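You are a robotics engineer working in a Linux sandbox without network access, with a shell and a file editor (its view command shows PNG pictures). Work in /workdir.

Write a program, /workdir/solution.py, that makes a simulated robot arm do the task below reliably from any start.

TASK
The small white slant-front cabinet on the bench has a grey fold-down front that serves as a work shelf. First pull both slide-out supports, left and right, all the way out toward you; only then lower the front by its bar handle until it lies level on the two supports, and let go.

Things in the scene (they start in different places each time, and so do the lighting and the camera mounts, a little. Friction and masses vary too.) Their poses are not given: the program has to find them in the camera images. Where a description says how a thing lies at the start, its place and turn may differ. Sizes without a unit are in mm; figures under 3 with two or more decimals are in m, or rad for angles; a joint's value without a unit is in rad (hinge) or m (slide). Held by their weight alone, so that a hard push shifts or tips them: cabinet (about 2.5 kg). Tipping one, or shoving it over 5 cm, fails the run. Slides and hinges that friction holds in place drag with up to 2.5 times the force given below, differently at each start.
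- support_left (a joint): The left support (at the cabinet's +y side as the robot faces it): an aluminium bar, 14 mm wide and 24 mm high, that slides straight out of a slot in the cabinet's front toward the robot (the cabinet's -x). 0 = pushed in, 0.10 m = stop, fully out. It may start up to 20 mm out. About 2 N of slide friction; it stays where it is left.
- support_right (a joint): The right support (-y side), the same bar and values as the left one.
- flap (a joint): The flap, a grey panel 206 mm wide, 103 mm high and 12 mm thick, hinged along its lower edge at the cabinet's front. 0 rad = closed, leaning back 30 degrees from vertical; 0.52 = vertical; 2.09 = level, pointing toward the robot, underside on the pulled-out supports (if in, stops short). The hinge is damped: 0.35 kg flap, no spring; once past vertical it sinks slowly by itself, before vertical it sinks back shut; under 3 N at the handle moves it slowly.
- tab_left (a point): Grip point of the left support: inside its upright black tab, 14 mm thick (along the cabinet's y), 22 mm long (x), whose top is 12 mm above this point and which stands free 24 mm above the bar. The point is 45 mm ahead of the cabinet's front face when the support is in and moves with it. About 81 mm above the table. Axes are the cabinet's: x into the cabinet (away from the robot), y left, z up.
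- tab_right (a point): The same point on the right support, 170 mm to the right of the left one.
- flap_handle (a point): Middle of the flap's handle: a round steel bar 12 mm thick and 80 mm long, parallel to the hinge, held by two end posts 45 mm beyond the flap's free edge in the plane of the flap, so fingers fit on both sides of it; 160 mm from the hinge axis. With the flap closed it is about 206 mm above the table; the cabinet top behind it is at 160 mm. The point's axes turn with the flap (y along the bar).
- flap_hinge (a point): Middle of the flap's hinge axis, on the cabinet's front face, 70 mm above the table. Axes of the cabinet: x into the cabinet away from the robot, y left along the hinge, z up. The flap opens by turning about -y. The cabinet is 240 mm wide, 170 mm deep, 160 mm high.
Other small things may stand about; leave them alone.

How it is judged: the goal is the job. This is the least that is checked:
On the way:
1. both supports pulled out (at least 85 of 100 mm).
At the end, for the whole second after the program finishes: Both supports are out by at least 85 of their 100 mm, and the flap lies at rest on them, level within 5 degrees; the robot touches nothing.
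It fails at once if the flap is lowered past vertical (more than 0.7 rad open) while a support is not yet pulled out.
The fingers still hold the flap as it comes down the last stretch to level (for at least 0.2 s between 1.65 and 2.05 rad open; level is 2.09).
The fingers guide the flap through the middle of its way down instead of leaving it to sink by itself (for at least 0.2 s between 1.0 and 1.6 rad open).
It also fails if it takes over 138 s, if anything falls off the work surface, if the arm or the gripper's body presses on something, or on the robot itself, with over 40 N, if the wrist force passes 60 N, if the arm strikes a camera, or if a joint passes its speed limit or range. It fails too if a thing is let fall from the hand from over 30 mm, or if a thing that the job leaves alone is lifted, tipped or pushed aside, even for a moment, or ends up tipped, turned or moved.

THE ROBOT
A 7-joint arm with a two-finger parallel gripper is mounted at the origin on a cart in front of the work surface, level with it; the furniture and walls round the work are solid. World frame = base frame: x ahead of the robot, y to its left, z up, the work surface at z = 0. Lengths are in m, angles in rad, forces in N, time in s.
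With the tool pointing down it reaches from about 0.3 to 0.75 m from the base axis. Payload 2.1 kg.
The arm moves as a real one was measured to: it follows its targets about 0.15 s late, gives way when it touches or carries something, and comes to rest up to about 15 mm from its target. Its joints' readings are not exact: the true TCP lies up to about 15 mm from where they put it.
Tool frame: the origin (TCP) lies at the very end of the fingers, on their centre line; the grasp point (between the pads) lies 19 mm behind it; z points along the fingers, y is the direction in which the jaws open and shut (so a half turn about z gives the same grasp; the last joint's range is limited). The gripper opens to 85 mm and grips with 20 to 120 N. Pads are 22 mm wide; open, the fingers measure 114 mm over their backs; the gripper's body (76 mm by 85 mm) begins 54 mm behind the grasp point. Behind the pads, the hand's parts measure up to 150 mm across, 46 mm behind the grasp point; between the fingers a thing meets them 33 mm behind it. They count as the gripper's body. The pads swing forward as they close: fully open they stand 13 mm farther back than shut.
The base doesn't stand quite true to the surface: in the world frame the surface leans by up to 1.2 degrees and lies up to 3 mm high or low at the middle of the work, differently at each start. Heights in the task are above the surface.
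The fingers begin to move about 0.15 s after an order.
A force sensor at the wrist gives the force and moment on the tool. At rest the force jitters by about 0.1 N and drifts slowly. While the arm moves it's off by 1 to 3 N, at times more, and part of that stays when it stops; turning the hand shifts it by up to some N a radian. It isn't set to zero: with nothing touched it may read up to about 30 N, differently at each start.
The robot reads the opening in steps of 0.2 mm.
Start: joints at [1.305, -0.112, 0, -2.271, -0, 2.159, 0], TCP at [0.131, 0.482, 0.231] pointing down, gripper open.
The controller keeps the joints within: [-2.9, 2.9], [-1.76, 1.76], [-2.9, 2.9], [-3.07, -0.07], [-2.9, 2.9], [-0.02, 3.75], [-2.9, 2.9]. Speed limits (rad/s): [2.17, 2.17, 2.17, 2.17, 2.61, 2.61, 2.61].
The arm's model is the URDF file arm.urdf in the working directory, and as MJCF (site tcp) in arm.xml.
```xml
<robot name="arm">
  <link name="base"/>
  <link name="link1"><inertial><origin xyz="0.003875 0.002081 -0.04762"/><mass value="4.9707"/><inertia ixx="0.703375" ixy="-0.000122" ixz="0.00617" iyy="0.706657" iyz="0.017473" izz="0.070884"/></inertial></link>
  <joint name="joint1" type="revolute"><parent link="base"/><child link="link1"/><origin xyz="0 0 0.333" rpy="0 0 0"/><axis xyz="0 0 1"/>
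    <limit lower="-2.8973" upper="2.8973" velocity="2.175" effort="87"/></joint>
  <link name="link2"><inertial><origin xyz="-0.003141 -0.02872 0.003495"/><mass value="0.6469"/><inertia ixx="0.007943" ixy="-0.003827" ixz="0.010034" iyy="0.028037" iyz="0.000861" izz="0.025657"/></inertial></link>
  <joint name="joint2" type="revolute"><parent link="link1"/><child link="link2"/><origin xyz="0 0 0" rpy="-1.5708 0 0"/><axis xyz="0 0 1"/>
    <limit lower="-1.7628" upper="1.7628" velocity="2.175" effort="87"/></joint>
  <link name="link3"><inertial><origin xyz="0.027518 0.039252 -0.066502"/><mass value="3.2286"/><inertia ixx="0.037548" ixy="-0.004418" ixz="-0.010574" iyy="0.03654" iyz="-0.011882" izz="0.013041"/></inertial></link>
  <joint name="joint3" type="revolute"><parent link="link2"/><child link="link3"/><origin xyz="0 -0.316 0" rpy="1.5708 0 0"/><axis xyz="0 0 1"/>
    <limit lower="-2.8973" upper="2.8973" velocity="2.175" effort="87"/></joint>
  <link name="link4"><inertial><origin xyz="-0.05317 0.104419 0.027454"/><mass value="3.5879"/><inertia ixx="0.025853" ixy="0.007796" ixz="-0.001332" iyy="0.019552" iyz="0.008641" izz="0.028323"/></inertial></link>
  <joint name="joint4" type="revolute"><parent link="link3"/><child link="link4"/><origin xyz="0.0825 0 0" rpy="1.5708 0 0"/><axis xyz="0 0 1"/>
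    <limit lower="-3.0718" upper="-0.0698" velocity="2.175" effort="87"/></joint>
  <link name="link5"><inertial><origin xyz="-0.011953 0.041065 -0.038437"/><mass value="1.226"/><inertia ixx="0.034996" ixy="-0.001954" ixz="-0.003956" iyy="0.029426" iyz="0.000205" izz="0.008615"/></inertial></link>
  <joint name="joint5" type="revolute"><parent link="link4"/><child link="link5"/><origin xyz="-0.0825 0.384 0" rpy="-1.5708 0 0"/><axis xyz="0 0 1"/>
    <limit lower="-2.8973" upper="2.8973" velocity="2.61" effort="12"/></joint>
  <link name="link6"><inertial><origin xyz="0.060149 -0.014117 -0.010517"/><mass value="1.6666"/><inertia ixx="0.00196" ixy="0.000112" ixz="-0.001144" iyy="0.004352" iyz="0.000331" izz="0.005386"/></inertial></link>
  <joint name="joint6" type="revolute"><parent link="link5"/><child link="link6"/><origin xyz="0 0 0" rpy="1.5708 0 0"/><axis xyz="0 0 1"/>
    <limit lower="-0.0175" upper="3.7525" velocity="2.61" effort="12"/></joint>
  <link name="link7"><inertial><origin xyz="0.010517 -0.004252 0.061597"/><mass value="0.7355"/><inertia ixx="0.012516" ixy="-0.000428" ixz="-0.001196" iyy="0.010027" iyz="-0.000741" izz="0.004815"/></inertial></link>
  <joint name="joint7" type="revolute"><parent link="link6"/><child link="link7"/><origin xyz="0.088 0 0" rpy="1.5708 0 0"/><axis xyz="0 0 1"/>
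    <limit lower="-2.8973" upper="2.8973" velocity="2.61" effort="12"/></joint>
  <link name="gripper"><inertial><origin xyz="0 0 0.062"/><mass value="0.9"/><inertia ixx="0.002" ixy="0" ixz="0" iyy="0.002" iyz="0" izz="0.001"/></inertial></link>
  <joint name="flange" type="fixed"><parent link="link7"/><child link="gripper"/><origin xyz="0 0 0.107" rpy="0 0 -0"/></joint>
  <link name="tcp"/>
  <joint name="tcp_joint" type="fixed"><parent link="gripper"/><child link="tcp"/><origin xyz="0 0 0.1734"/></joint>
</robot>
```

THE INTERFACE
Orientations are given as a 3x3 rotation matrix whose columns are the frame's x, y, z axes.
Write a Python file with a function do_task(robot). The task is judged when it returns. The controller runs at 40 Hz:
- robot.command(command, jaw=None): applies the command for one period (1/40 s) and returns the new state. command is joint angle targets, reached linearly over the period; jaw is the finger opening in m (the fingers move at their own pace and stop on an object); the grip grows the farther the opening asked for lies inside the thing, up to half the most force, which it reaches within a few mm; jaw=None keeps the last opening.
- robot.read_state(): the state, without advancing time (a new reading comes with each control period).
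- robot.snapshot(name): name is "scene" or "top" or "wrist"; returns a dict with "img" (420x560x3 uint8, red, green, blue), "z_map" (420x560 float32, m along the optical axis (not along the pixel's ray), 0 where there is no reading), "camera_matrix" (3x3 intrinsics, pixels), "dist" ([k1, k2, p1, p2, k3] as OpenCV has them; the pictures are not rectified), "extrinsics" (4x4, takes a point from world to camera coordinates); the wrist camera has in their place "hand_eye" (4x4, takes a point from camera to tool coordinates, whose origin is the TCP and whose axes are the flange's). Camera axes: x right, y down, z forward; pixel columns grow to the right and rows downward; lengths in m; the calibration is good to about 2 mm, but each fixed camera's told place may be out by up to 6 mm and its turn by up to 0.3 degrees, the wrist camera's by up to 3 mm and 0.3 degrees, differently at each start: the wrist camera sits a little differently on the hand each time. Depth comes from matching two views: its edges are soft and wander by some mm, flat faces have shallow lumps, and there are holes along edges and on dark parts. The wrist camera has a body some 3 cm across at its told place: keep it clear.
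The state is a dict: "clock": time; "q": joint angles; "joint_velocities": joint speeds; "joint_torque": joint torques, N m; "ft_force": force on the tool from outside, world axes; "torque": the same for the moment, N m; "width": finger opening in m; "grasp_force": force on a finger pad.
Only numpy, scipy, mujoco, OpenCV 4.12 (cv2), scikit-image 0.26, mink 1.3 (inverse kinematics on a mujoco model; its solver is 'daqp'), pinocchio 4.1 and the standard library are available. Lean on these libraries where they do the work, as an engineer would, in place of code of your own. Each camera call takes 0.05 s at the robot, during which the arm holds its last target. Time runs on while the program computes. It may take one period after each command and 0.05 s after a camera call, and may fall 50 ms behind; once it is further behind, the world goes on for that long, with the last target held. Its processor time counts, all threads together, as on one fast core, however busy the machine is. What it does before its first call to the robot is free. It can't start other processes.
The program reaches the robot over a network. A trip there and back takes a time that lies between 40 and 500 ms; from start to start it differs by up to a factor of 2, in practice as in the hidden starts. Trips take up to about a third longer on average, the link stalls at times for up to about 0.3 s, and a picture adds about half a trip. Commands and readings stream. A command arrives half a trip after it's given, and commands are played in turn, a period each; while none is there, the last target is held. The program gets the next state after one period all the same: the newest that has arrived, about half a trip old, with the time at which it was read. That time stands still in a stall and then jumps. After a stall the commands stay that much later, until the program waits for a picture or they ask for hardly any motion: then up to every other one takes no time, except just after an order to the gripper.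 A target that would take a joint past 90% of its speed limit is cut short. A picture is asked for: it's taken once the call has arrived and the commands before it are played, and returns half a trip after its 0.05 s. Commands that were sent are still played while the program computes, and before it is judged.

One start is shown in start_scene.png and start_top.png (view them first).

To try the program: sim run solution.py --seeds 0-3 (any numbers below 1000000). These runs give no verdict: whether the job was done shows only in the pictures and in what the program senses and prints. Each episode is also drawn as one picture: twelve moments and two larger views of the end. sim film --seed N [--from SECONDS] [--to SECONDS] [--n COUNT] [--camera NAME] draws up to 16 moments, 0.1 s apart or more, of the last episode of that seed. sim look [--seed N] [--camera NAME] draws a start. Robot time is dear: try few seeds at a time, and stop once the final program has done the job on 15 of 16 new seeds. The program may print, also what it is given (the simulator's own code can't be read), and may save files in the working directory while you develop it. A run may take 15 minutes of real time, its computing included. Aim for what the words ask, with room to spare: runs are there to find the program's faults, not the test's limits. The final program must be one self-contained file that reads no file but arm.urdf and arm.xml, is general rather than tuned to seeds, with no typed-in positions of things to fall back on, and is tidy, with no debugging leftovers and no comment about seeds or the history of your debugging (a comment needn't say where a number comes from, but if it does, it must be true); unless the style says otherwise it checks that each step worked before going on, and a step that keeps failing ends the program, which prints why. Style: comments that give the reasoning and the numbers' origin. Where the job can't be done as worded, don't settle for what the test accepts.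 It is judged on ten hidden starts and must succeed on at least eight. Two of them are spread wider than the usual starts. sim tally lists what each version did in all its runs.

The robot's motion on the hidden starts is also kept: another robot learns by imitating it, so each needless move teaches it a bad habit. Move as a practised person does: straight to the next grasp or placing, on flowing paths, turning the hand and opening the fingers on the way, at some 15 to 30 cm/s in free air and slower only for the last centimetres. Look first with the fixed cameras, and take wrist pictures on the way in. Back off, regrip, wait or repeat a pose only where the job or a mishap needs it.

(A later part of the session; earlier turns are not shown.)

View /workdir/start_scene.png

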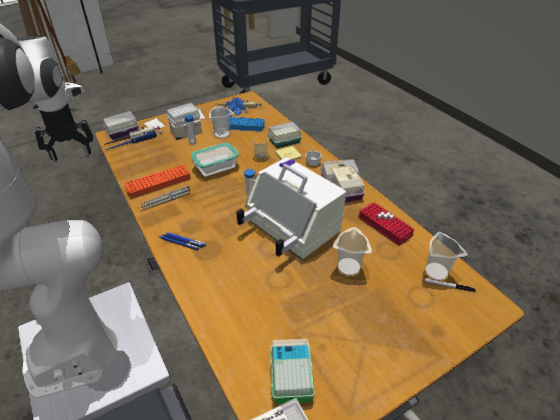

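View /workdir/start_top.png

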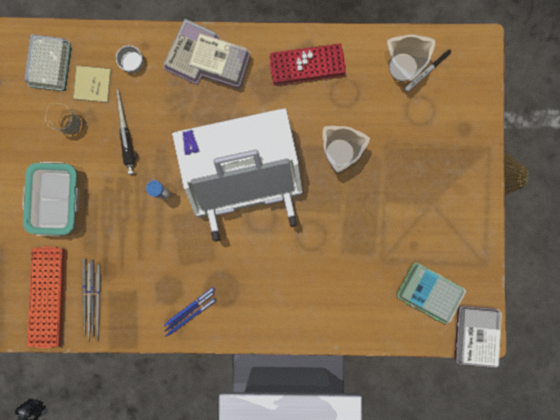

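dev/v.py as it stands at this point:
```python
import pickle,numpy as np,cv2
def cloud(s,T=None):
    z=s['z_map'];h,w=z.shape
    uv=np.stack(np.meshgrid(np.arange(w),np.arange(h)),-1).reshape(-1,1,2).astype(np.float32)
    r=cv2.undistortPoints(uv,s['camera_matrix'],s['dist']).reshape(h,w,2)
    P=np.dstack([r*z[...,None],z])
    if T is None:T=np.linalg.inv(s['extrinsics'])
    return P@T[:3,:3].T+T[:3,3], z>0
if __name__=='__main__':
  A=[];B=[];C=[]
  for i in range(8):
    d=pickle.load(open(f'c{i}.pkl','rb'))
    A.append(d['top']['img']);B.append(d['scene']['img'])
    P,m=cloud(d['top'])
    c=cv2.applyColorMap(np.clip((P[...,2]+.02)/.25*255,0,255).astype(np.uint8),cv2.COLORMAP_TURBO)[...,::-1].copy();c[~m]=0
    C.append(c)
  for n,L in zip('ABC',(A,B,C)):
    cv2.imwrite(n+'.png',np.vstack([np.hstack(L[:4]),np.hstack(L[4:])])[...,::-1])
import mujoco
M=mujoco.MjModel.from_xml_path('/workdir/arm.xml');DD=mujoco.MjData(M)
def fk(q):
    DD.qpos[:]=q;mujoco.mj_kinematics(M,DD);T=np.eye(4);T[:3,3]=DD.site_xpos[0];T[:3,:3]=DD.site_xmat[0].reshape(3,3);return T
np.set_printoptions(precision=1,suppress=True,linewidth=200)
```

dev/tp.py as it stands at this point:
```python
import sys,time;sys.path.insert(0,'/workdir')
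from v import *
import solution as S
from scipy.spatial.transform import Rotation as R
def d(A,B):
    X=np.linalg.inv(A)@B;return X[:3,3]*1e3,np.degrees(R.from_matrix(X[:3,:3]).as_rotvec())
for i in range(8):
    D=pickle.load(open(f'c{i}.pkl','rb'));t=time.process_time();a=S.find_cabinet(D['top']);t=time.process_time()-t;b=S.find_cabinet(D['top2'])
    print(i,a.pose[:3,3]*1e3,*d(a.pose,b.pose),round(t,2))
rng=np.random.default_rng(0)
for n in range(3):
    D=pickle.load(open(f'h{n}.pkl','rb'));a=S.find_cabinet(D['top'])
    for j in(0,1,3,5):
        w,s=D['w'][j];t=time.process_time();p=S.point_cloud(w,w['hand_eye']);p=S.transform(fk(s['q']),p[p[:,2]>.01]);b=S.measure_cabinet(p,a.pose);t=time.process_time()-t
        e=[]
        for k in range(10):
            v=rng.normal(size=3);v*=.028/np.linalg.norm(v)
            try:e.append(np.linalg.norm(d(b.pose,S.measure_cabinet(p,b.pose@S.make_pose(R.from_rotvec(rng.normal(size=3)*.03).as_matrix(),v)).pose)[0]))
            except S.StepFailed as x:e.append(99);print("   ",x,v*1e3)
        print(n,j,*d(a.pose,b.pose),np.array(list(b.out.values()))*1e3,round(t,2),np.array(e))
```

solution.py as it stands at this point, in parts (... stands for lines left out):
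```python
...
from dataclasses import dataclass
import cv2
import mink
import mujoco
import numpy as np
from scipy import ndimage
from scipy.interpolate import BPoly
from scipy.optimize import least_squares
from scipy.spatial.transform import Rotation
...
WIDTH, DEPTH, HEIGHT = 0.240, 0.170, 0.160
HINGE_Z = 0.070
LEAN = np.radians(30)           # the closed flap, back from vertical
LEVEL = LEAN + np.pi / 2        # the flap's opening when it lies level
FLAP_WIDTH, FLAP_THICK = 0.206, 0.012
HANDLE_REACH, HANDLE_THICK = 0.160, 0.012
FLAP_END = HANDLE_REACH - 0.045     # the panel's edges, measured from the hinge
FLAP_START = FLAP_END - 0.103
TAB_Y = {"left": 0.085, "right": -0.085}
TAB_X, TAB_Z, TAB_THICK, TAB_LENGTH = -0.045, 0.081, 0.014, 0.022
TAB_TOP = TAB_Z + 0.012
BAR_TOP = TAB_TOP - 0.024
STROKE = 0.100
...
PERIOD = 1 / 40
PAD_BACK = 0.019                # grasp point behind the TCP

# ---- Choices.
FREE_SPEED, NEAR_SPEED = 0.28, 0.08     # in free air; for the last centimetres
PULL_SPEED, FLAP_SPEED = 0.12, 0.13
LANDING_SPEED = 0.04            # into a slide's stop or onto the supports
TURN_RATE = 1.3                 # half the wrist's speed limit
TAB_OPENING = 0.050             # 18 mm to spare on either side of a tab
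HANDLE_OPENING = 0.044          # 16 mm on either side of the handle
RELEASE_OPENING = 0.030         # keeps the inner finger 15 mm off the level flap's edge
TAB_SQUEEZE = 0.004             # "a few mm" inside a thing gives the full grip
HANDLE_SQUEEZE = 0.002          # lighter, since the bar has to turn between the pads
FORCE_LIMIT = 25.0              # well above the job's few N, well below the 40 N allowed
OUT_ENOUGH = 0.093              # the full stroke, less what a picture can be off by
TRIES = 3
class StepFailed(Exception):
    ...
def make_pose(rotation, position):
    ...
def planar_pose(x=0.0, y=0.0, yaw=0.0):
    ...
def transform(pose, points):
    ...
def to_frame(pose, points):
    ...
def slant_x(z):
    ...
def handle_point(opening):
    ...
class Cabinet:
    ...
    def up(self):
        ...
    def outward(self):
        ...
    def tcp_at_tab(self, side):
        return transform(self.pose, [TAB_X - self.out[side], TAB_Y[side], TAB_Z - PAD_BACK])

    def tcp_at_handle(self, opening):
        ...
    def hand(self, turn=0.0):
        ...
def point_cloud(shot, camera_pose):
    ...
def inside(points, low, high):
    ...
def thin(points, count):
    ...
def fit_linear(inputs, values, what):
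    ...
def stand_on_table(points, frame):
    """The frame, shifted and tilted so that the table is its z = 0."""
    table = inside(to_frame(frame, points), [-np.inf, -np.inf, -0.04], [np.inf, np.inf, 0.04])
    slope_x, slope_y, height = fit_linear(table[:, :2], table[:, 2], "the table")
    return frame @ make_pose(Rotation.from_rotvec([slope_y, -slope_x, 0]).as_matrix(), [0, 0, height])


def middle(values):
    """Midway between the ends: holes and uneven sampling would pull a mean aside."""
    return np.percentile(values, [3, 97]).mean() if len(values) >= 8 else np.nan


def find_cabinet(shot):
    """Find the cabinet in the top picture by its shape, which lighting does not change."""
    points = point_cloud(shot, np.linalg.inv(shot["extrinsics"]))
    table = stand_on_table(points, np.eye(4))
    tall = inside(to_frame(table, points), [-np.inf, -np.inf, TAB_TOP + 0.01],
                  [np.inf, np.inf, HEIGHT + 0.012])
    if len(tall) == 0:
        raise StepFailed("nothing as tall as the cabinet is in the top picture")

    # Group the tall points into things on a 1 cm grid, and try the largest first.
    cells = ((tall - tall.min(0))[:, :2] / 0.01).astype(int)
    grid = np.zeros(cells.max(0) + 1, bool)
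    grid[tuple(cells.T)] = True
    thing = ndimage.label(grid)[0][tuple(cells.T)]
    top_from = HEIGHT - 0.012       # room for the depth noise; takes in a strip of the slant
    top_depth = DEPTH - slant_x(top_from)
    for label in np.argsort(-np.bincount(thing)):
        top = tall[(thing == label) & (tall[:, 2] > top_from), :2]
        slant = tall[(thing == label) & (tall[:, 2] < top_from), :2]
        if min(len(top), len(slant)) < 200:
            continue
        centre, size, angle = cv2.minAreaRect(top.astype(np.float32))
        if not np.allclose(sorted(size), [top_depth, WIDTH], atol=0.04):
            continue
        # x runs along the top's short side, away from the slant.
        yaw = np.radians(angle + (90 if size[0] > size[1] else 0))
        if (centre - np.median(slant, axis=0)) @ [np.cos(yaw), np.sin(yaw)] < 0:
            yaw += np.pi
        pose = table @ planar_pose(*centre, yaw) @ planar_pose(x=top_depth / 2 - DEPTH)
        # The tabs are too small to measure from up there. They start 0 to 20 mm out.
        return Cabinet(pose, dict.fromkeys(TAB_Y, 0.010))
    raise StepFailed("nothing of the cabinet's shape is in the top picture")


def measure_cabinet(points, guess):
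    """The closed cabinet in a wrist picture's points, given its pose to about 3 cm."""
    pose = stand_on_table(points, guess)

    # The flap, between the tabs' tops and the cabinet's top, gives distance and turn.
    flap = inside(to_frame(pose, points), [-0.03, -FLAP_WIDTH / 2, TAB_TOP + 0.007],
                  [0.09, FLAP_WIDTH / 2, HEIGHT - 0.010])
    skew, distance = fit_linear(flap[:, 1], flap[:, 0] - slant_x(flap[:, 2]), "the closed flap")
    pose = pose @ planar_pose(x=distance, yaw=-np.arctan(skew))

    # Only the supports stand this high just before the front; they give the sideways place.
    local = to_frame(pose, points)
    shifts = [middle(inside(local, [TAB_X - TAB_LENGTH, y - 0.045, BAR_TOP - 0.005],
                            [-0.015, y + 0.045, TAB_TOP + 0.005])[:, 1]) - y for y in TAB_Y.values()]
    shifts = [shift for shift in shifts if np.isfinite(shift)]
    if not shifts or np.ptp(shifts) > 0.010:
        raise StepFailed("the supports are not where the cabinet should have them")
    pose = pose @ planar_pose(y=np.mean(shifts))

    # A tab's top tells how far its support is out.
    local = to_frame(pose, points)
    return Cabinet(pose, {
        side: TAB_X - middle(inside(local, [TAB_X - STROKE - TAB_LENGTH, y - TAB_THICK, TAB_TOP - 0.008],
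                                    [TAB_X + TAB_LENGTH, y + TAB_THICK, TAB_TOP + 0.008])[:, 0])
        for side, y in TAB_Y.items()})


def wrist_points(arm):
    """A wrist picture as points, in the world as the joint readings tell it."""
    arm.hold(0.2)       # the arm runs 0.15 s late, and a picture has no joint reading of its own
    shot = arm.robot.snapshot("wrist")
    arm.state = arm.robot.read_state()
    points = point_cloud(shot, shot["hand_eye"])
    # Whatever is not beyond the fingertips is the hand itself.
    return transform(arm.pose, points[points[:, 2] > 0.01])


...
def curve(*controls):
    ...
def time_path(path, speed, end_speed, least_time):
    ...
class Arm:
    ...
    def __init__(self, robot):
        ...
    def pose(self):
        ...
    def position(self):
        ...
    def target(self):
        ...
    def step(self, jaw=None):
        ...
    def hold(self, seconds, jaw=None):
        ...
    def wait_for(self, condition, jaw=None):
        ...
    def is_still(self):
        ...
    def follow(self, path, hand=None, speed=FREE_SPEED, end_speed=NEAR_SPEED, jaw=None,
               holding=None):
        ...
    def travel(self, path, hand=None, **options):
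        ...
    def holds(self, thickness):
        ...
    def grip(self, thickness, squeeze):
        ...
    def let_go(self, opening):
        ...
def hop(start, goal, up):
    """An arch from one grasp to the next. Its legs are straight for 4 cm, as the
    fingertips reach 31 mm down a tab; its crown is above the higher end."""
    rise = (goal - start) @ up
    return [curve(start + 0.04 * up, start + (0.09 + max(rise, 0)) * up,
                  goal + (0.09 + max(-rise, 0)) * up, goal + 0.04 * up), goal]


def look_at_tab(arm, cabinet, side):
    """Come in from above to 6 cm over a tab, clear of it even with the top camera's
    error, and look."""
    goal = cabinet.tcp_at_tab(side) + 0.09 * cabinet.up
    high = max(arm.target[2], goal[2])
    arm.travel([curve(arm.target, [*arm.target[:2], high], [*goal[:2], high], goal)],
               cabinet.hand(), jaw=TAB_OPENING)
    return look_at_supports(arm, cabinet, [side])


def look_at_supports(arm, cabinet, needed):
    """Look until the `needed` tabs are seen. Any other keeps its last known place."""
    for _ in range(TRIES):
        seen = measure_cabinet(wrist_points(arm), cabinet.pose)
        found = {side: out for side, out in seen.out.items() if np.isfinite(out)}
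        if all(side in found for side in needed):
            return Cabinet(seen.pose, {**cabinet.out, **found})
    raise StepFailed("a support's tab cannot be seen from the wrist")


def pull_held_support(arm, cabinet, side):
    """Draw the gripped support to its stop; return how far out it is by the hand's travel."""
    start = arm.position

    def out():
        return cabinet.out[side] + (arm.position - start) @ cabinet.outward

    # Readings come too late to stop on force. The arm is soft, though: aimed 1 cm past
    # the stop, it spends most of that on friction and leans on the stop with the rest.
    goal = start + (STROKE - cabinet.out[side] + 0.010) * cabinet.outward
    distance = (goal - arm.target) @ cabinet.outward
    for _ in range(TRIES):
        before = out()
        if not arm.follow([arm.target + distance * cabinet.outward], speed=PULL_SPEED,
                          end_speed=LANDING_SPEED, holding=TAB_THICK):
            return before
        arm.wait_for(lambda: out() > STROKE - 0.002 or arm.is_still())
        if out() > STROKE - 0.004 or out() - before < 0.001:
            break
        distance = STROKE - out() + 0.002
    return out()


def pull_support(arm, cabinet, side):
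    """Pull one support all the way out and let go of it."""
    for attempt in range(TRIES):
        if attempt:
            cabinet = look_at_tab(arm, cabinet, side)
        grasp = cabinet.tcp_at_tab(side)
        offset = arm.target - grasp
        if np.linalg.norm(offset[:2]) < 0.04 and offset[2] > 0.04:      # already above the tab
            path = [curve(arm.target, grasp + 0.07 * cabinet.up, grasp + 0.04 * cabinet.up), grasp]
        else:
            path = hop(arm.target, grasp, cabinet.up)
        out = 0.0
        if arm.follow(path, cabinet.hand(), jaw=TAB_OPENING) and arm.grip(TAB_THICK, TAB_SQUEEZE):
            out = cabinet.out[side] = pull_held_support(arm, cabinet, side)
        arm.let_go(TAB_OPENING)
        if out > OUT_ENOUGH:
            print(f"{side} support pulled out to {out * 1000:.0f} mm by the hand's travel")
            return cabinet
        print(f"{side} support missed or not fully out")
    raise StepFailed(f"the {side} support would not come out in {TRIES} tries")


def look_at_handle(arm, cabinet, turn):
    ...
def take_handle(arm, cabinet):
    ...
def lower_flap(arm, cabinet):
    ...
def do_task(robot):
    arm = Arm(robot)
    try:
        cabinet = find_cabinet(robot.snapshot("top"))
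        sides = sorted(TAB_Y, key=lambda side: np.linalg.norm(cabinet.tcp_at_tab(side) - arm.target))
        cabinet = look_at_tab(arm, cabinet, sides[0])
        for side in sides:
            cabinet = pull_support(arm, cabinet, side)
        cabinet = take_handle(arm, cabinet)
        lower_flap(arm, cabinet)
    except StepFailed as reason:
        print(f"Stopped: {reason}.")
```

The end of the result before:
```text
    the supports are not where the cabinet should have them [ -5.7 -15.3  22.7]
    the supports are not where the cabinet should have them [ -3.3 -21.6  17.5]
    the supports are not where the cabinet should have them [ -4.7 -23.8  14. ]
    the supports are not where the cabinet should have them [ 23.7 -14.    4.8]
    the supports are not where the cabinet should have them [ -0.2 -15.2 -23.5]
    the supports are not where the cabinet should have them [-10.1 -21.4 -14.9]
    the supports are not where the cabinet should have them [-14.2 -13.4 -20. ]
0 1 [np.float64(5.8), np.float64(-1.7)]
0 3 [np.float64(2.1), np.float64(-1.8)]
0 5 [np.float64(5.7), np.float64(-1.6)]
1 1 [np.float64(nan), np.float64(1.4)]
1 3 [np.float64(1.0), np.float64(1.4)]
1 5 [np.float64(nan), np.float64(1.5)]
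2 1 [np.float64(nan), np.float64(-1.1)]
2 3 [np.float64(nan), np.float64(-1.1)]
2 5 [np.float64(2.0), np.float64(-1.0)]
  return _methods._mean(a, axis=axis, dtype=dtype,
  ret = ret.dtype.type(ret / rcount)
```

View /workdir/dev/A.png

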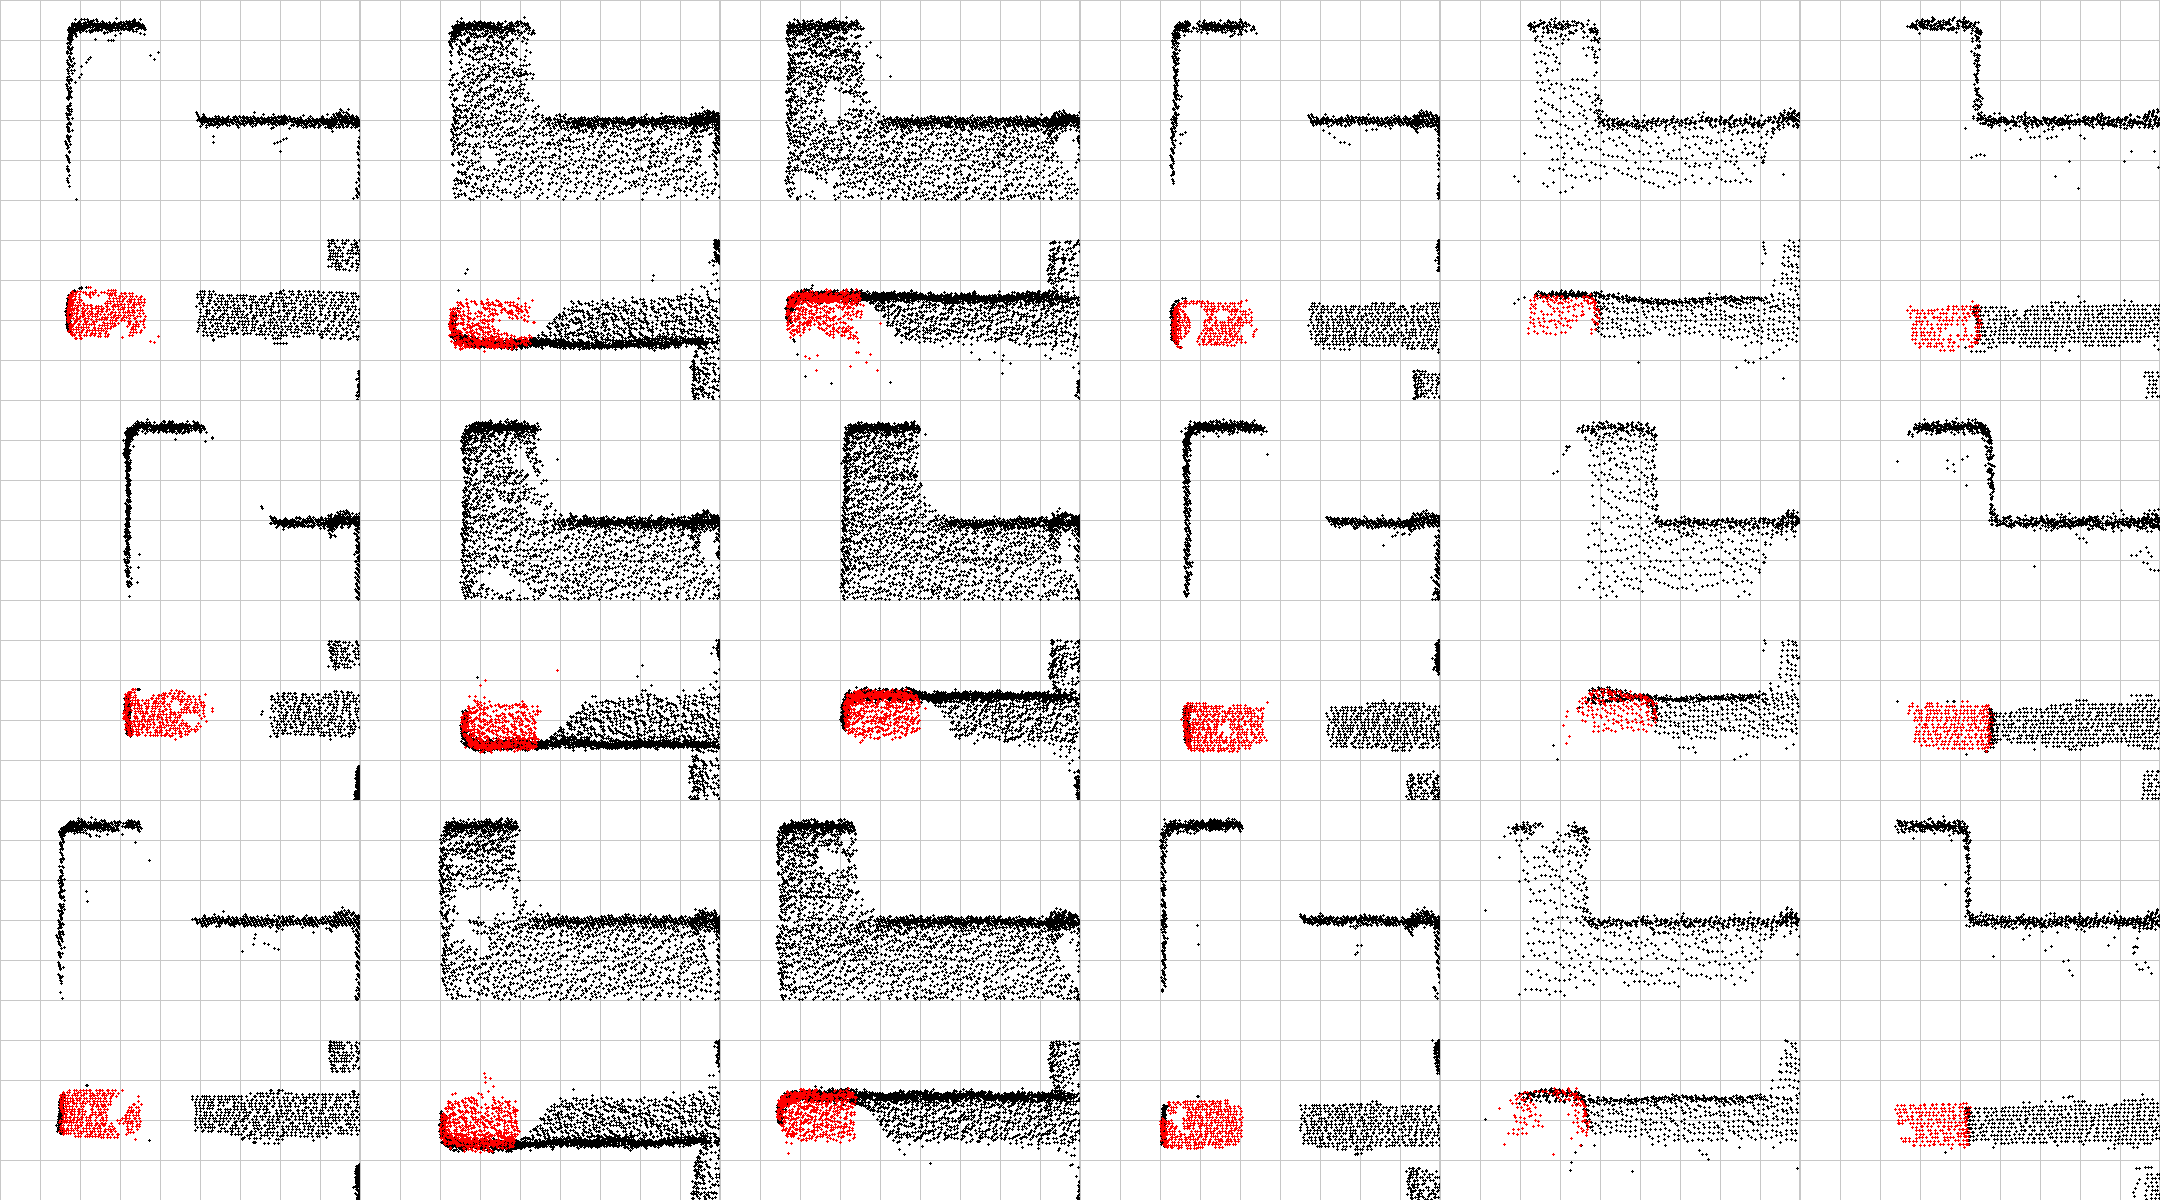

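```bash
cd /workdir; cat > dev/edit.py <<'E'
s=open('solution.py').read()
def sub(a,b,new):
    global s
    i=s.index(a);j=s.index(b,i);s=s[:i]+new+s[j:]
def rep(a,b):
    global s
    assert a in s,a
    s=s.replace(a,b)
sub('def middle','def find_cabinet','''def support_shift(points, y):
    """How far a support lies to the left of `y`; points are in the cabinet frame."""
    front = TAB_X - STROKE - TAB_LENGTH
    # The tab picks out the lane, as it stands above the boxes that may lie beside it.
    tab = inside(points, [front, y - 0.045, TAB_Z], [TAB_X + TAB_LENGTH, y + 0.045, TAB_TOP + 0.005])
    if len(tab) < 10:
        return np.nan
    lane = np.median(tab[:, 1])
    support = inside(points, [front, lane - TAB_THICK, BAR_TOP - 0.003],
                     [-0.015, lane + TAB_THICK, TAB_TOP + 0.005])
    # Midway between its sides: the one that faces the camera would pull a mean aside.
    return np.percentile(support[:, 1], [2, 98]).mean() - y if len(support) else np.nan


def support_out(points, y, camera_x):
    """How far the support at `y` is out; points are in the cabinet frame."""
    tab = inside(points, [TAB_X - STROKE - TAB_LENGTH, y - TAB_THICK, BAR_TOP + 0.008],
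                 [TAB_X + TAB_LENGTH, y + TAB_THICK, TAB_TOP + 0.005])[:, 0]
    if len(tab) < 10:
        return np.nan
    # Measured at the tab's end that faces the camera: its far edge loses about 3 mm in depth maps.
    if camera_x < np.median(tab):
        return TAB_X - TAB_LENGTH / 2 - np.percentile(tab, 8)
    return TAB_X + TAB_LENGTH / 2 - np.percentile(tab, 92)


''')
rep('def measure_cabinet(points, guess):','def measure_cabinet(points, camera, guess):')
sub('    # Only the supports stand this high','def wrist_points','''    # The supports give the sideways place.
    shifts = np.array([support_shift(to_frame(pose, points), y) for y in TAB_Y.values()])
    shifts = shifts[np.isfinite(shifts)]
    if len(shifts) == 0 or np.ptp(shifts) > 0.010:
        raise StepFailed("the supports are not where the cabinet should have them")
    pose = pose @ planar_pose(y=shifts.mean())

    local, camera_x = to_frame(pose, points), to_frame(pose, camera)[0]
    return Cabinet(pose, {side: support_out(local, y, camera_x) for side, y in TAB_Y.items()})


''')
rep('''def wrist_points(arm):
    """A wrist picture as points, in the world as the joint readings tell it."""''','''def wrist_view(arm):
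    """A wrist picture's points and the camera's place, in the world as the joints tell it."""''')
rep("return transform(arm.pose, points[points[:, 2] > 0.01])","""points = points[points[:, 2] > 0.01]
    return transform(arm.pose, points), transform(arm.pose, shot["hand_eye"][:3, 3])""")
rep("wrist_points(arm)","*wrist_view(arm)")
rep("        return transform(self.pose, [TAB_X - self.out[side], TAB_Y[side], TAB_Z - PAD_BACK])",
"""        # The pads cover the tab's free part and no more, staying above things that lie nearby.
        return transform(self.pose, [TAB_X - self.out[side], TAB_Y[side], BAR_TOP + 0.003])""")
rep("TAB_OPENING = 0.050             # 18 mm","TAB_OPENING = 0.038             # 12 mm")
sub('def hop','def look_at_supports','''def look_at_tab(arm, cabinet, side):
    """Swing over to 45 mm above a tab, clear of it even with the top camera's error, and look."""
    goal = cabinet.tcp_at_tab(side) + 0.066 * cabinet.up
    if arm.target[2] < goal[2]:     # at a tab: rise off it before moving sideways
        clear = arm.target + 0.02 * cabinet.up
        path = curve(clear, [*clear[:2], goal[2] + 0.01], goal)
    else:                           # stay high over whatever stands in between
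        path = curve(arm.target, [*goal[:2], arm.target[2]], goal)
    arm.travel([path], cabinet.hand(), jaw=TAB_OPENING)
    return look_at_supports(arm, cabinet, [side])


''')
sub('    for attempt in range(TRIES):','        out = 0.0','''    for _ in range(TRIES):
        cabinet = look_at_tab(arm, cabinet, side)
        grasp = cabinet.tcp_at_tab(side)
        path = [curve(arm.target, grasp + 0.055 * cabinet.up, grasp + 0.03 * cabinet.up), grasp]
''')
rep("        cabinet = look_at_tab(arm, cabinet, sides[0])\n","")
open('solution.py','w').write(s)
E
python dev/edit.py; cd dev; sed -i "s/measure_cabinet(p,/measure_cabinet(p,(fk(s['q'])@w['hand_eye'])[:3,3],/g" tp.py; OMP_NUM_THREADS=1 python tp.py | tail -n +9
cat > tail.py <<'E'

_job=do_task
def do_task(robot):
    import pickle,sys,time
    L={'log':[],'shots':[]}
    class P:
        def read_state(s):
            r=robot.read_state()
            if L['shots']:L['shots'][-1].setdefault('state',r)
            return r
        def command(s,q,jaw=None):
            r=robot.command(q,jaw);f=sys._getframe(2);n=[]
            while f.f_code.co_name!='do_task':n.append(f.f_code.co_name);f=f.f_back
            L['log'].append((np.array(q),jaw,r,'/'.join(n[:2])));return r
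        def snapshot(s,n):
            r=robot.snapshot(n);L['shots'].append(dict(r,i=len(L['log'])));return r
    try:_job(P())
    finally:
        L['end']=[robot.snapshot(n) for n in('top','scene','wrist')];L['endstate']=robot.read_state()
        n='dev/r_%d.pkl'%(int(L['shots'][0]['img'].sum())%100000);print(n);pickle.dump(L,open(n,'wb'))
E
cat > an.py <<'E'
import sys;sys.path.insert(0,'/workdir');sys.path.insert(0,'/workdir/dev')
from v import *
import solution as S
L=pickle.load(open(sys.argv[1],'rb'));st=int(sys.argv[2]);C=S.find_cabinet(L['shots'][0]);sh={s['i']:s for s in L['shots'][1:]};F0=L['log'][0][2]['ft_force'];last=None
for i,(q,j,s,n) in enumerate(L['log']):
    if i in sh:
        w=sh[i];T=fk(w['state']['q']);p=S.point_cloud(w,w['hand_eye']);C=S.measure_cabinet(S.transform(T,p[p[:,2]>.01]),(T@w['hand_eye'])[:3,3],C.pose);F0=w['state']['ft_force'];print('SHOT',C.out)
    if (i%st==0 and i>70) or n!=last:print(i,'%.2f'%s['clock'],S.to_frame(C.pose,fk(q)[:3,3])*1e3,S.to_frame(C.pose,fk(s['q'])[:3,3])*1e3,'F',(s['ft_force']-F0)@C.pose[:3,:3],'w%.1f g%.0f'%(s['width']*1e3,s['grasp_force']),n if n!=last else'')
    last=n
E
cd ..; cat solution.py dev/tail.py > logged.py; sim run logged.py --seeds 1
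```

```text
0 0 [13.9 -0.6 -0.1] [-0.4 -1.5  0.1] [16.8  9.7] 0.08 [0.1 0.1 0.1 0.2 0.1 0.1 0.1 0.2 0.2 0.1]
0 1 [13.3  0.  -0.4] [-0.4 -1.5  0.2] [16.8 10.2] 0.09 [0.1 0.1 0.1 0.1 0.1 0.1 0.1 0.2 0.  0.1]
0 3 [11.3 -6.4 -2. ] [-0.8 -1.4  0. ] [16.3 10.4] 0.08 [0.1 0.1 0.1 0.1 0.1 0.1 0.1 0.1 0.1 0.1]
0 5 [12.4 -6.8 -3.1] [-0.4 -1.7  0.2] [17.1 11.5] 0.08 [0.1 0.1 0.  0.1 0.1 0.1 0.1 0.1 0.1 0.1]
1 0 [19.7 -6.4 11.9] [-0.2 -1.5 -0. ] [2.2 7.1] 0.08 [0.  0.1 0.2 0.2 0.2 0.1 0.1 0.1 0.1 0.1]
1 1 [18.9 -6.3 11.3] [-0.2 -1.5  0. ] [2.3 7.3] 0.08 [0.  0.2 0.2 0.1 0.2 0.2 0.2 0.  0.1 0.2]
1 3 [ 17.8 -12.2  10.8] [-0.5 -1.5 -0.2] [2.3 7.6] 0.08 [0.1 0.3 0.1 0.1 0.4 0.3 0.4 0.1 0.2 0.2]
1 5 [ 21.9 -10.8   9.7] [-0.4 -1.6 -0. ] [3.  8.3] 0.08 [0.  0.1 0.  0.2 0.1 0.  0.1 0.1 0.1 0.2]
2 0 [10.7 -4.6 -1.1] [-0.4 -1.1  1. ] [18.4 12. ] 0.1 [0.1 0.1 0.2 0.1 0.1 0.1 0.1 0.1 0.2 0.1]
2 1 [10.1 -4.2 -1.5] [-0.4 -1.1  1. ] [18.6 13. ] 0.09 [0.2 0.1 0.  0.1 0.1 0.1 0.4 0.1 0.1 0.1]
2 3 [ 8.1 -9.9 -2.5] [-0.8 -0.9  1. ] [18.3 13.3] 0.08 [0.2 0.1 0.3 0.1 0.2 0.1 0.1 0.1 0.1 0.1]
2 5 [  7.4 -10.6  -3.1] [-0.8 -0.9  0.9] [19.7 13.9] 0.09 [0.1 0.1 0.1 0.1 0.1 0.1 0.1 0.  0.1 0.2]
seed 1: ran (24.1 s, 0.11 s of it while the program computed)
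  peaks (forces smoothed over 0.04 s; joint_speed as a share of its limit): {'wrist_N': 8.39, 'joint_speed': 0.55}
  printed:
    left support pulled out to 98 mm by the hand's travel
    right support pulled out to 99 mm by the hand's travel
    supports seen out by 100 mm (left), 100 mm (right)
    dev/r_74861.pkl
seed 1 drawn, picture: /workdir/pics/film_12_1.png
1 run
```

View /workdir/pics/film_12_1.png

```bash
cd /workdir; python dev/an.py dev/r_74861.pkl 6
```

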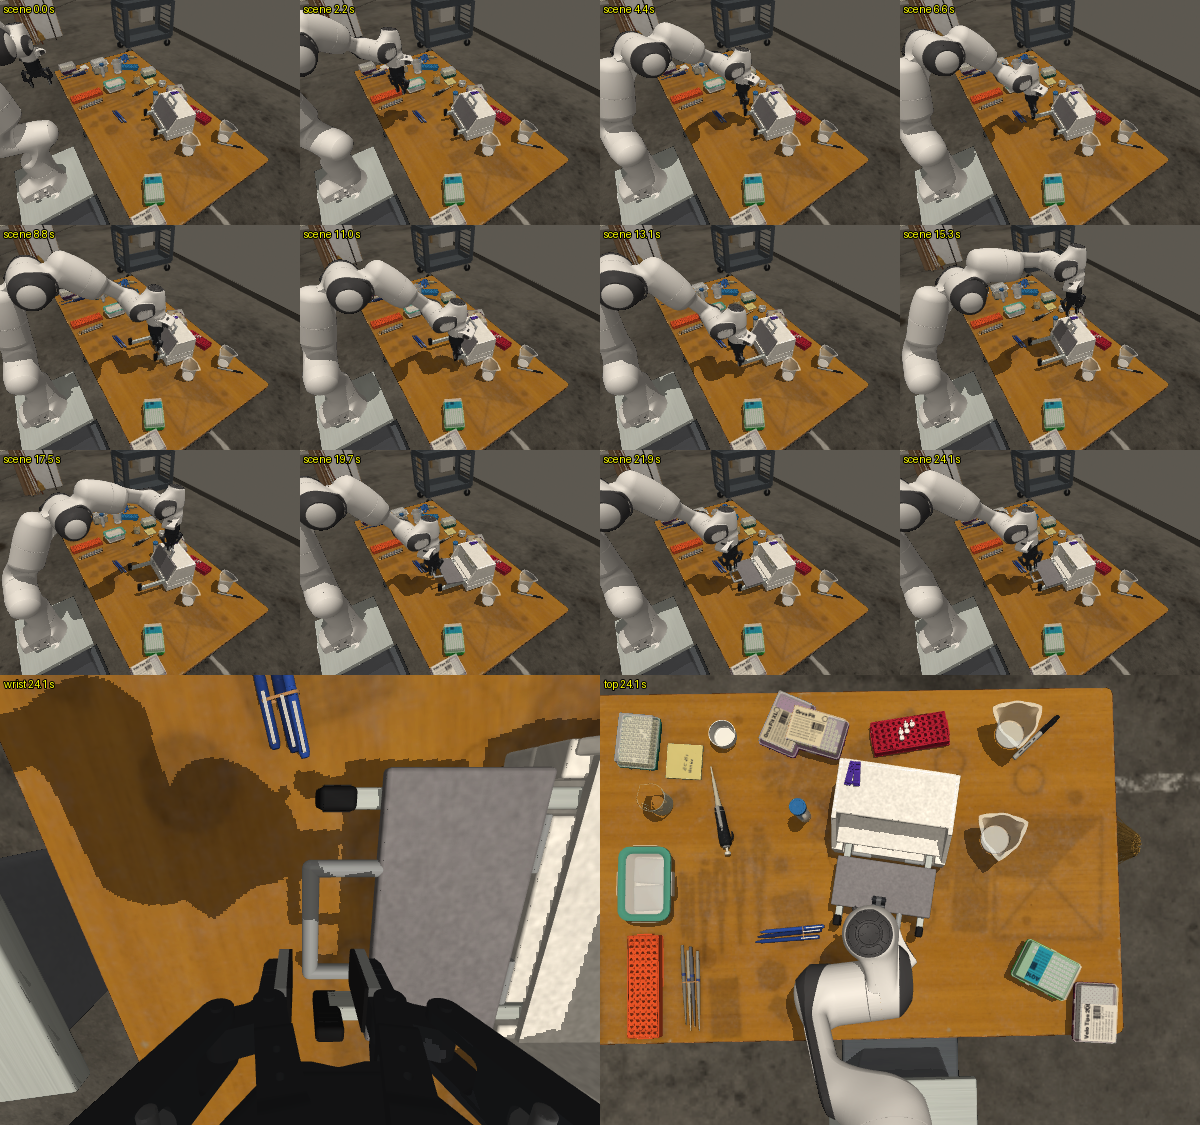

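```text
0 0.34 [-568.9  356.2  222.8] [-568.9  356.2  222.8] F [0. 0. 0.] w85.3 g0 follow/travel
72 2.13 [-159.3  139.7  201.4] [-279.   193.4  216.6] F [-5.2  0.2 -0.6] w37.9 g0 
78 2.27 [-123.5  120.8  192.2] [-245.2  175.2  214.1] F [-2.1 -0.3  1.1] w37.9 g0 
84 2.42 [-89.4 102.9 178.5] [-211.1  156.9  210.1] F [-3.8 -2.4  0.9] w37.9 g0 
90 2.57 [-65.9  90.5 161.5] [-175.4  137.6  204.2] F [-4.5 -0.5 -1.2] w37.9 g0 
96 2.68 [-57.1  86.  147.8] [-147.9  122.6  198.3] F [-4.7 -2.2  1.2] w37.9 g0 
102 2.88 [-55.1  85.1 139.2] [-102.5   97.8  182.9] F [-5.8 -0.4  0.8] w37.9 g0 
108 3.01 [-55.  85. 138.] [-78.9  85.  168. ] F [-5.8 -1.5 -0.2] w37.9 g0 hold/wrist_view
114 3.15 [-55.  85. 138.] [-63.8  78.7 149.7] F [-4.7 -1.   0.1] w37.9 g0 
SHOT {'left': np.float64(0.002475896784137427), 'right': np.float64(0.007469260484182075)}
116 3.68 [-71.1  90.3 128.1] [-73.9  87.  125.3] F [0.1 0.1 0. ] w37.9 g0 follow/pull_support
120 3.87 [-67.6  89.5 126.9] [-73.9  87.  125.3] F [-0.1  0.2 -0.1] w37.9 g0 
126 4.03 [-51.4  85.9 110.8] [-73.9  87.  125.3] F [-0.2 -0.   0. ] w37.9 g0 
132 4.15 [-47.5  85.   89. ] [-73.8  86.9 125.3] F [0.  0.1 0. ] w37.9 g0 
138 4.32 [-47.5  85.   76.4] [-70.7  85.4 125.2] F [-0.3  0.2  0.9] w37.9 g0 
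144 4.47 [-47.5  85.   72.1] [-59.3  81.1 111.8] F [0.6 0.  1.5] w37.9 g0 
147 4.55 [-47.5  85.   72. ] [-55.7  79.6  96. ] F [ 2.1 -0.2  1. ] w37.9 g0 wait_for/grip
150 4.62 [-47.5  85.   72. ] [-54.6  80.   82.3] F [ 1.5  0.  -0.9] w37.9 g0 
156 4.77 [-47.5  85.   72. ] [-53.5  82.4  68. ] F [ 0.   0.2 -1.1] w37.9 g0 
162 4.88 [-47.5  85.   72. ] [-52.2  83.2  67.2] F [-0.1 -0.2 -0. ] w37.9 g0 
168 5.07 [-47.5  85.   72. ] [-50.4  83.9  68.8] F [-0.1 -0.1  0.2] w23.5 g0 
172 5.17 [-47.5  85.   72. ] [-50.2  84.2  69.1] F [ 0.2  1.  -0.6] w12.8 g60 follow/pull_held_support
174 5.22 [-47.9  85.   72. ] [-50.2  84.2  69. ] F [-0.1  0.9 -0.5] w12.8 g60 
180 5.38 [-56.7  85.   72. ] [-50.2  84.2  69. ] F [-0.1  0.6 -0.3] w12.8 g60 
186 5.52 [-74.1  85.   72. ] [-50.2  84.2  69. ] F [ 0.1  0.6 -0. ] w12.8 g60 
192 5.65 [-91.9  85.   72. ] [-50.2  84.2  69. ] F [ 0.1  0.2 -0.2] w12.8 g60 
198 5.79 [-109.3   85.    72. ] [-50.9  84.3  68.8] F [ 3.1 -1.1  3.4] w12.8 g61 
204 5.97 [-124.1   85.    72. ] [-63.4  84.5  69. ] F [ 2.5 -2.5  3.9] w12.8 g61 
210 6.12 [-135.2   85.    72. ] [-83.1  84.7  69.4] F [ 3.1 -1.7  4. ] w12.8 g61 
216 6.25 [-143.5   85.    72. ] [-98.7  84.9  69.7] F [ 2.7 -1.2  4.7] w12.8 g61 
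222 6.42 [-149.9   85.    72. ] [-116.5   85.2   70.1] F [ 2.5 -0.9  4.1] w12.8 g60 
228 6.54 [-155.5   85.    72. ] [-125.9   85.3   70.3] F [ 2.1 -0.4  3.4] w12.8 g60 
234 6.70 [-157.8   85.    72. ] [-134.5   85.4   70.4] F [ 1.9 -1.8  3.9] w12.8 g61 
237 6.78 [-157.8   85.    72. ] [-138.5   85.5   70.5] F [ 1.7 -0.3  3.3] w12.8 g61 wait_for/pull_held_support
240 6.85 [-157.8   85.    72. ] [-141.3   85.5   70.6] F [ 2.3 -0.   3.2] w12.8 g61 
245 6.99 [-157.8   85.    72. ] [-146.9   85.6   70.7] F [ 2.3 -0.3  3.5] w12.8 g61 hold/let_go
246 7.02 [-157.8   85.    72. ] [-147.8   85.6   70.7] F [ 2.3 -0.3  3.4] w12.8 g61 
251 7.12 [-157.8   85.    72. ] [-148.8   85.4   70.7] F [ 5.1 -1.6  2.6] w12.8 g60 follow/travel
252 7.17 [-157.8   85.    72.3] [-148.8   85.4   70.7] F [ 5.2 -1.8  2.6] w12.8 g60 
258 7.32 [-157.1   83.9   87.6] [-148.8   85.4   70.7] F [ 5.3 -1.9  2.6] w12.8 g60 
264 7.45 [-147.3   68.3  118.2] [-149.    85.3   70.6] F [ 1.  -0.3  0.7] w15.2 g0 
270 7.59 [-127.5   36.5  133. ] [-155.2   85.1   66.9] F [-1.  -0.2 -0.6] w36.0 g0 
276 7.75 [-106.     1.7  138.3] [-152.9   86.8   73.1] F [-1.  -1.2 -1. ] w37.9 g0 
282 7.90 [-84.5 -33.1 139.7] [-142.6   81.   101.9] F [-1.7  2.4  0.3] w37.9 g0 
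288 8.05 [-67.2 -61.1 139.2] [-124.8   46.6  131. ] F [-2.1  2.1  0.3] w37.9 g0 
294 8.22 [-57.8 -76.3 138.5] [-104.1   -0.6  139.7] F [ 0.2 -0.5 -0.9] w37.9 g0 
300 8.35 [-53.1 -84.  138.1] [-89.5 -28.2 139.9] F [-1.4  0.1 -0.1] w37.9 g0 
306 8.51 [-52.5 -85.  138. ] [-71.2 -56.6 139.1] F [ 0.1 -0.4 -0.3] w37.9 g0 hold/wrist_view
312 8.67 [-52.5 -85.  138. ] [-58.  -77.3 136.8] F [-0.7 -0.5 -0.6] w37.9 g0 
SHOT {'left': np.float64(0.1018315131305744), 'right': np.float64(0.007808142460087195)}
314 9.27 [-50.5 -80.  138.7] [-48.5 -79.1 135.7] F [ 0.2 -0.   0.1] w37.9 g0 follow/pull_support
318 9.36 [-50.9 -81.  134.8] [-48.5 -79.1 135.7] F [ 0.1 -0.2 -0. ] w37.9 g0 
324 9.47 [-52.5 -84.4 109.3] [-48.5 -79.1 135.7] F [ 0.1 -0.   0.1] w37.9 g0 
330 9.65 [-52.8 -85.   87. ] [-48.6 -79.1 135.7] F [ 0.1 -0.1  0.1] w37.9 g0 
336 9.78 [-52.8 -85.   75.1] [-49.7 -79.8 132.3] F [ 0.7 -0.3  2.7] w37.9 g0 
342 9.93 [-52.8 -85.   72. ] [-55.6 -82.9 114.7] F [0.6 0.1 0.7] w37.9 g0 
344 9.98 [-52.8 -85.   72. ] [-56.8 -83.7 106.4] F [ 0.2  0.4 -0.5] w37.9 g0 wait_for/grip
348 10.09 [-52.8 -85.   72. ] [-57.4 -84.3  89.9] F [ 1.1  0.1 -0.4] w37.9 g0 
354 10.23 [-52.8 -85.   72. ] [-56.5 -84.3  75. ] F [ 0.5 -0.2  0.7] w37.9 g0 
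360 10.40 [-52.8 -85.   72. ] [-55.8 -84.3  68.6] F [ 0.4  0.1 -0.3] w37.9 g0 
366 10.54 [-52.8 -85.   72. ] [-55.3 -84.2  68.7] F [ 0.3 -0.1  0.2] w24.6 g0 
369 10.62 [-52.8 -85.   72. ] [-54.9 -83.6  68.9] F [ 1.3 -7.1  3.8] w13.7 g20 follow/pull_held_support
372 10.69 [-53.7 -85.   72. ] [-54.8 -83.7  69.1] F [-2.  -0.   1.7] w12.8 g59 
378 10.85 [-64.8 -85.   72. ] [-54.8 -83.7  69.1] F [-2.   0.   1.5] w12.8 g59 
384 11.01 [-82.4 -85.   72. ] [-54.8 -83.7  69.1] F [-2.  -0.1  1.4] w12.8 g59 
390 11.15 [-100.2  -85.    72. ] [-54.9 -83.7  69. ] F [-0.2  0.1  2.7] w12.8 g59 
396 11.30 [-116.7  -85.    72. ] [-55.9 -83.3  68.9] F [5.4 1.4 2.6] w12.8 g59 
402 11.45 [-129.6  -85.    72. ] [-64.1 -82.9  68.9] F [6.7 0.9 3.5] w12.8 g59 
408 11.58 [-139.3  -85.    72. ] [-78.5 -82.7  69.2] F [5.6 1.8 3.8] w12.8 g59 
414 11.77 [-146.5  -85.    72. ] [-100.8  -82.7   69.6] F [6.  1.8 3.8] w12.8 g59 
420 11.91 [-152.5  -85.    72. ] [-115.3  -83.    69.8] F [5.  2.2 3.7] w12.8 g59 
426 12.06 [-156.9  -85.    72. ] [-126.7  -83.3   70.1] F [5.7 2.1 2.6] w12.8 g59 
432 12.21 [-157.5  -85.    72. ] [-134.9  -83.5   70.2] F [5.5 2.2 3.3] w12.8 g59 wait_for/pull_held_support
438 12.33 [-157.5  -85.    72. ] [-140.2  -83.6   70.3] F [6.1 1.5 2.7] w12.8 g59 
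444 12.50 [-157.5  -85.    72. ] [-146.1  -83.7   70.4] F [4.9 1.9 3. ] w12.8 g59 
445 12.53 [-157.5  -85.    72. ] [-146.8  -83.8   70.4] F [5.  1.8 2.7] w12.8 g59 hold/let_go
450 12.66 [-157.5  -85.    72. ] [-148.9  -83.8   70.5] F [5.  1.9 2.2] w12.8 g59 
451 12.68 [-157.5  -85.    72. ] [-149.   -83.8   70.5] F [5.6 1.8 1.4] w12.8 g59 follow/travel
456 12.81 [-157.5  -85.    79.1] [-148.9  -83.8   70.5] F [5.1 1.8 2.4] w12.8 g59 
462 12.88 [-156.9  -84.9  113.7] [-148.9  -83.8   70.5] F [5.2 1.8 2.4] w12.8 g59 
468 13.10 [-150.6  -82.9  154.5] [-153.7  -84.2   67.6] F [-0.4  0.1 -0. ] w29.9 g0 
474 13.26 [-132.9  -76.8  191. ] [-154.3  -84.3   69.2] F [ 0.7  0.7 -1.9] w44.1 g0 
480 13.42 [-104.8  -66.7  219.3] [-146.5  -83.9   96.2] F [-0.8 -0.8 -2.9] w44.1 g0 
486 13.56 [-70.4 -54.1 238.5] [-139.6  -83.   142.6] F [-1.1 -0.5  1.8] w44.1 g0 
492 13.70 [-33.  -40.3 250.6] [-129.9  -78.2  187.7] F [-2.1  0.3 -0.7] w44.1 g0 
498 13.83 [  5.4 -26.  257.5] [-112.8  -69.8  218.4] F [-0.6  1.5 -0.9] w44.1 g0 
504 13.94 [ 40.2 -13.1 260.6] [-92.9 -61.4 236.2] F [-2.9  3.2  0.7] w44.1 g0 
510 14.13 [ 61.1  -5.3 261.4] [-47.6 -44.2 252.9] F [-1.5  3.5  0.6] w44.1 g0 
516 14.25 [ 72.2  -1.1 261.6] [-17.7 -33.2 257.1] F [-1.5  3.1  2.6] w44.1 g0 
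522 14.40 [ 75.2  -0.  261.6] [ 19.7 -19.3 259.9] F [-0.7  5.8  1.4] w44.1 g0 
524 14.50 [ 75.2  -0.  261.6] [ 40.8 -11.4 259.7] F [-1.4  7.4 -1.5] w44.1 g0 hold/wrist_view
528 14.61 [ 75.2  -0.  261.6] [ 57.3  -5.6 257.8] F [0.3 6.8 0.1] w44.1 g0 
SHOT {'left': np.float64(0.1000996228287645), 'right': np.float64(0.0998323489412341)}
532 15.23 [ 75.8  -0.4 261.7] [ 77.3  -0.6 258.5] F [ 0.1  0.1 -0. ] w44.1 g0 follow/take_handle
534 15.28 [ 76.1  -0.3 260.9] [ 77.2  -0.6 258.4] F [ 0.1  0.  -0.2] w44.1 g0 
540 15.46 [ 81.9  -0.1 241.8] [ 77.2  -0.6 258.4] F [ 0.2  0.  -0. ] w44.1 g0 
546 15.53 [ 85.1  -0.  211.6] [ 77.2  -0.6 258.4] F [ 0.1  0.1 -0.2] w44.1 g0 
552 15.74 [ 85.2  -0.  194.8] [ 77.1  -0.6 256.9] F [-0.2  0.7  0.7] w44.1 g0 
558 15.89 [ 85.2   0.  187.2] [ 75.6  -0.8 242.7] F [-0.2  0.   0.9] w44.1 g0 
563 16.03 [ 85.2   0.  186.6] [ 78.4   0.  214.9] F [ 0.1 -0.2 -0.2] w44.1 g0 wait_for/grip
564 16.06 [ 85.2   0.  186.6] [ 79.3   0.2 209.5] F [ 0.3 -1.2 -2.1] w44.1 g0 
570 16.20 [ 85.2   0.  186.6] [ 82.7   0.8 187.4] F [-0.2  0.5 -1.3] w44.1 g0 
576 16.34 [ 85.2   0.  186.6] [ 83.7   0.9 182.1] F [ 0.1  0.2 -0.1] w44.1 g0 
582 16.50 [ 85.2   0.  186.6] [ 84.4   1.1 182.3] F [ 0.3  0.1 -0.1] w35.8 g0 
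588 16.65 [ 85.2   0.  186.6] [ 84.4   1.1 182.3] F [0.4 0.2 0.1] w13.3 g0 
590 16.70 [ 85.2   0.  186.6] [ 84.7   1.1 182.4] F [ 0.9  0.5 -0.1] w10.7 g34 follow/lower_flap
594 16.77 [ 83.5  -0.  187.5] [ 84.8   1.1 182.4] F [ 0.4  0.2 -1. ] w10.7 g34 
600 16.87 [ 71.    0.  194.3] [ 84.8   1.1 182.4] F [ 0.5  0.2 -1. ] w10.7 g34 
606 17.06 [ 53.2   0.  201.8] [ 84.8   1.1 182.4] F [ 0.4  0.1 -0.8] w10.7 g34 
612 17.17 [ 34.6   0.  207.1] [ 84.8   1.1 182.4] F [ 0.4  0.  -1. ] w10.7 g34 
618 17.39 [ 15.4   0.  210.1] [ 78.8   1.1 186.3] F [ 2.7 -0.7 -4.7] w10.7 g34 
624 17.52 [ -3.9   0.  210.8] [ 67.9   1.1 192.3] F [ 3.7  0.2 -3.4] w10.7 g34 
630 17.71 [-23.2   0.  209.2] [ 44.9   1.1 202.2] F [ 4.1  0.8 -4.2] w10.7 g33 
636 17.86 [-42.1  -0.  205.2] [ 26.9   1.1 207.2] F [4.9 0.1 2.2] w10.7 g34 
642 17.98 [-60.4  -0.  199. ] [ 14.3   1.1 209.4] F [ 4.7 -0.3  0.6] w10.7 g33 
648 18.10 [-77.9  -0.  190.6] [ -1.    1.2 210.6] F [ 4.3 -0.3  6.7] w10.7 g34 
654 18.28 [-94.2  -0.  180.2] [-25.7   1.2 209.6] F [2.2 0.3 8.8] w10.7 g33 
660 18.39 [-109.1   -0.   167.9] [-40.8   1.3 206.8] F [3.2 0.3 6.9] w10.7 g33 
666 18.58 [-122.4   -0.   153.8] [-67.9   1.5 196.2] F [-1.   0.8  8.6] w10.7 g34 
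672 18.74 [-134.    -0.   138.3] [-88.3   1.6 184.4] F [-1.2  0.5  8. ] w10.7 g34 
678 18.87 [-143.5   -0.   121.5] [-102.8    1.8  173.2] F [-2.5  1.4  9.5] w10.7 g35 
684 19.05 [-150.9   -0.   104.1] [-119.5    2.   156.8] F [-2.6  2.6  5.7] w10.7 g35 
690 19.17 [-155.4   -0.    89.2] [-129.1    2.1  144.9] F [-1.3  0.9  4.2] w10.7 g36 
696 19.34 [-157.7   -0.    78.2] [-141.4    1.7  125.5] F [0.3 2.  2.1] w10.7 g36 
702 19.46 [-158.9   -0.    70.2] [-147.2    1.1  113.7] F [1.9 1.8 2.5] w10.7 g36 
708 19.63 [-159.6   -0.    63.9] [-154.1    0.8   95.6] F [0.6 1.7 2.5] w10.7 g37 
714 19.81 [-159.9   -0.    58.6] [-158.     0.9   80.8] F [1.5 1.5 1.6] w10.7 g37 
720 19.96 [-160.    0.   57.] [-159.7    1.    72.3] F [-0.2  2.5  2.1] w10.7 g37 
722 20.01 [-160.    0.   57.] [-160.     0.9   70.1] F [-0.   1.9  1.6] w10.7 g37 wait_for/lower_flap
726 20.11 [-160.    0.   57.] [-160.6    0.9   66.2] F [0.4 2.4 1. ] w10.7 g37 
732 20.17 [-160.    0.   57.] [-160.9    0.9   64.1] F [-0.1  2.4  2. ] w10.7 g37 
737 20.37 [-160.    0.   57.] [-161.5    0.9   58.2] F [-0.3  1.9  1.5] w10.7 g38 hold/let_go
738 20.38 [-160.    0.   57.] [-161.5    0.9   57.9] F [-0.1  2.1  1.5] w10.7 g38 
743 20.53 [-160.   -0.   57.] [-161.5    0.9   57.2] F [-0.6  2.   1.1] w10.7 g38 follow/travel
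744 20.56 [-160.    -0.    57.3] [-161.5    0.9   57.2] F [-0.7  1.9  1.1] w10.7 g38 
750 20.67 [-160.    -0.    72.1] [-161.5    0.9   57.2] F [-0.6  2.2  1.1] w10.7 g38 
756 20.83 [-160.    -0.   105.5] [-161.7    0.9   57.1] F [ 0.2 -0.2  0.3] w14.2 g0 
762 20.96 [-160.    -0.   129.2] [-162.2    0.7   56.4] F [ 0.2  0.4 -0.4] w29.9 g0 
768 21.16 [-160.    -0.   136.9] [-158.7    1.7   61.9] F [ 0.1  0.5 -2.5] w30.1 g0
```

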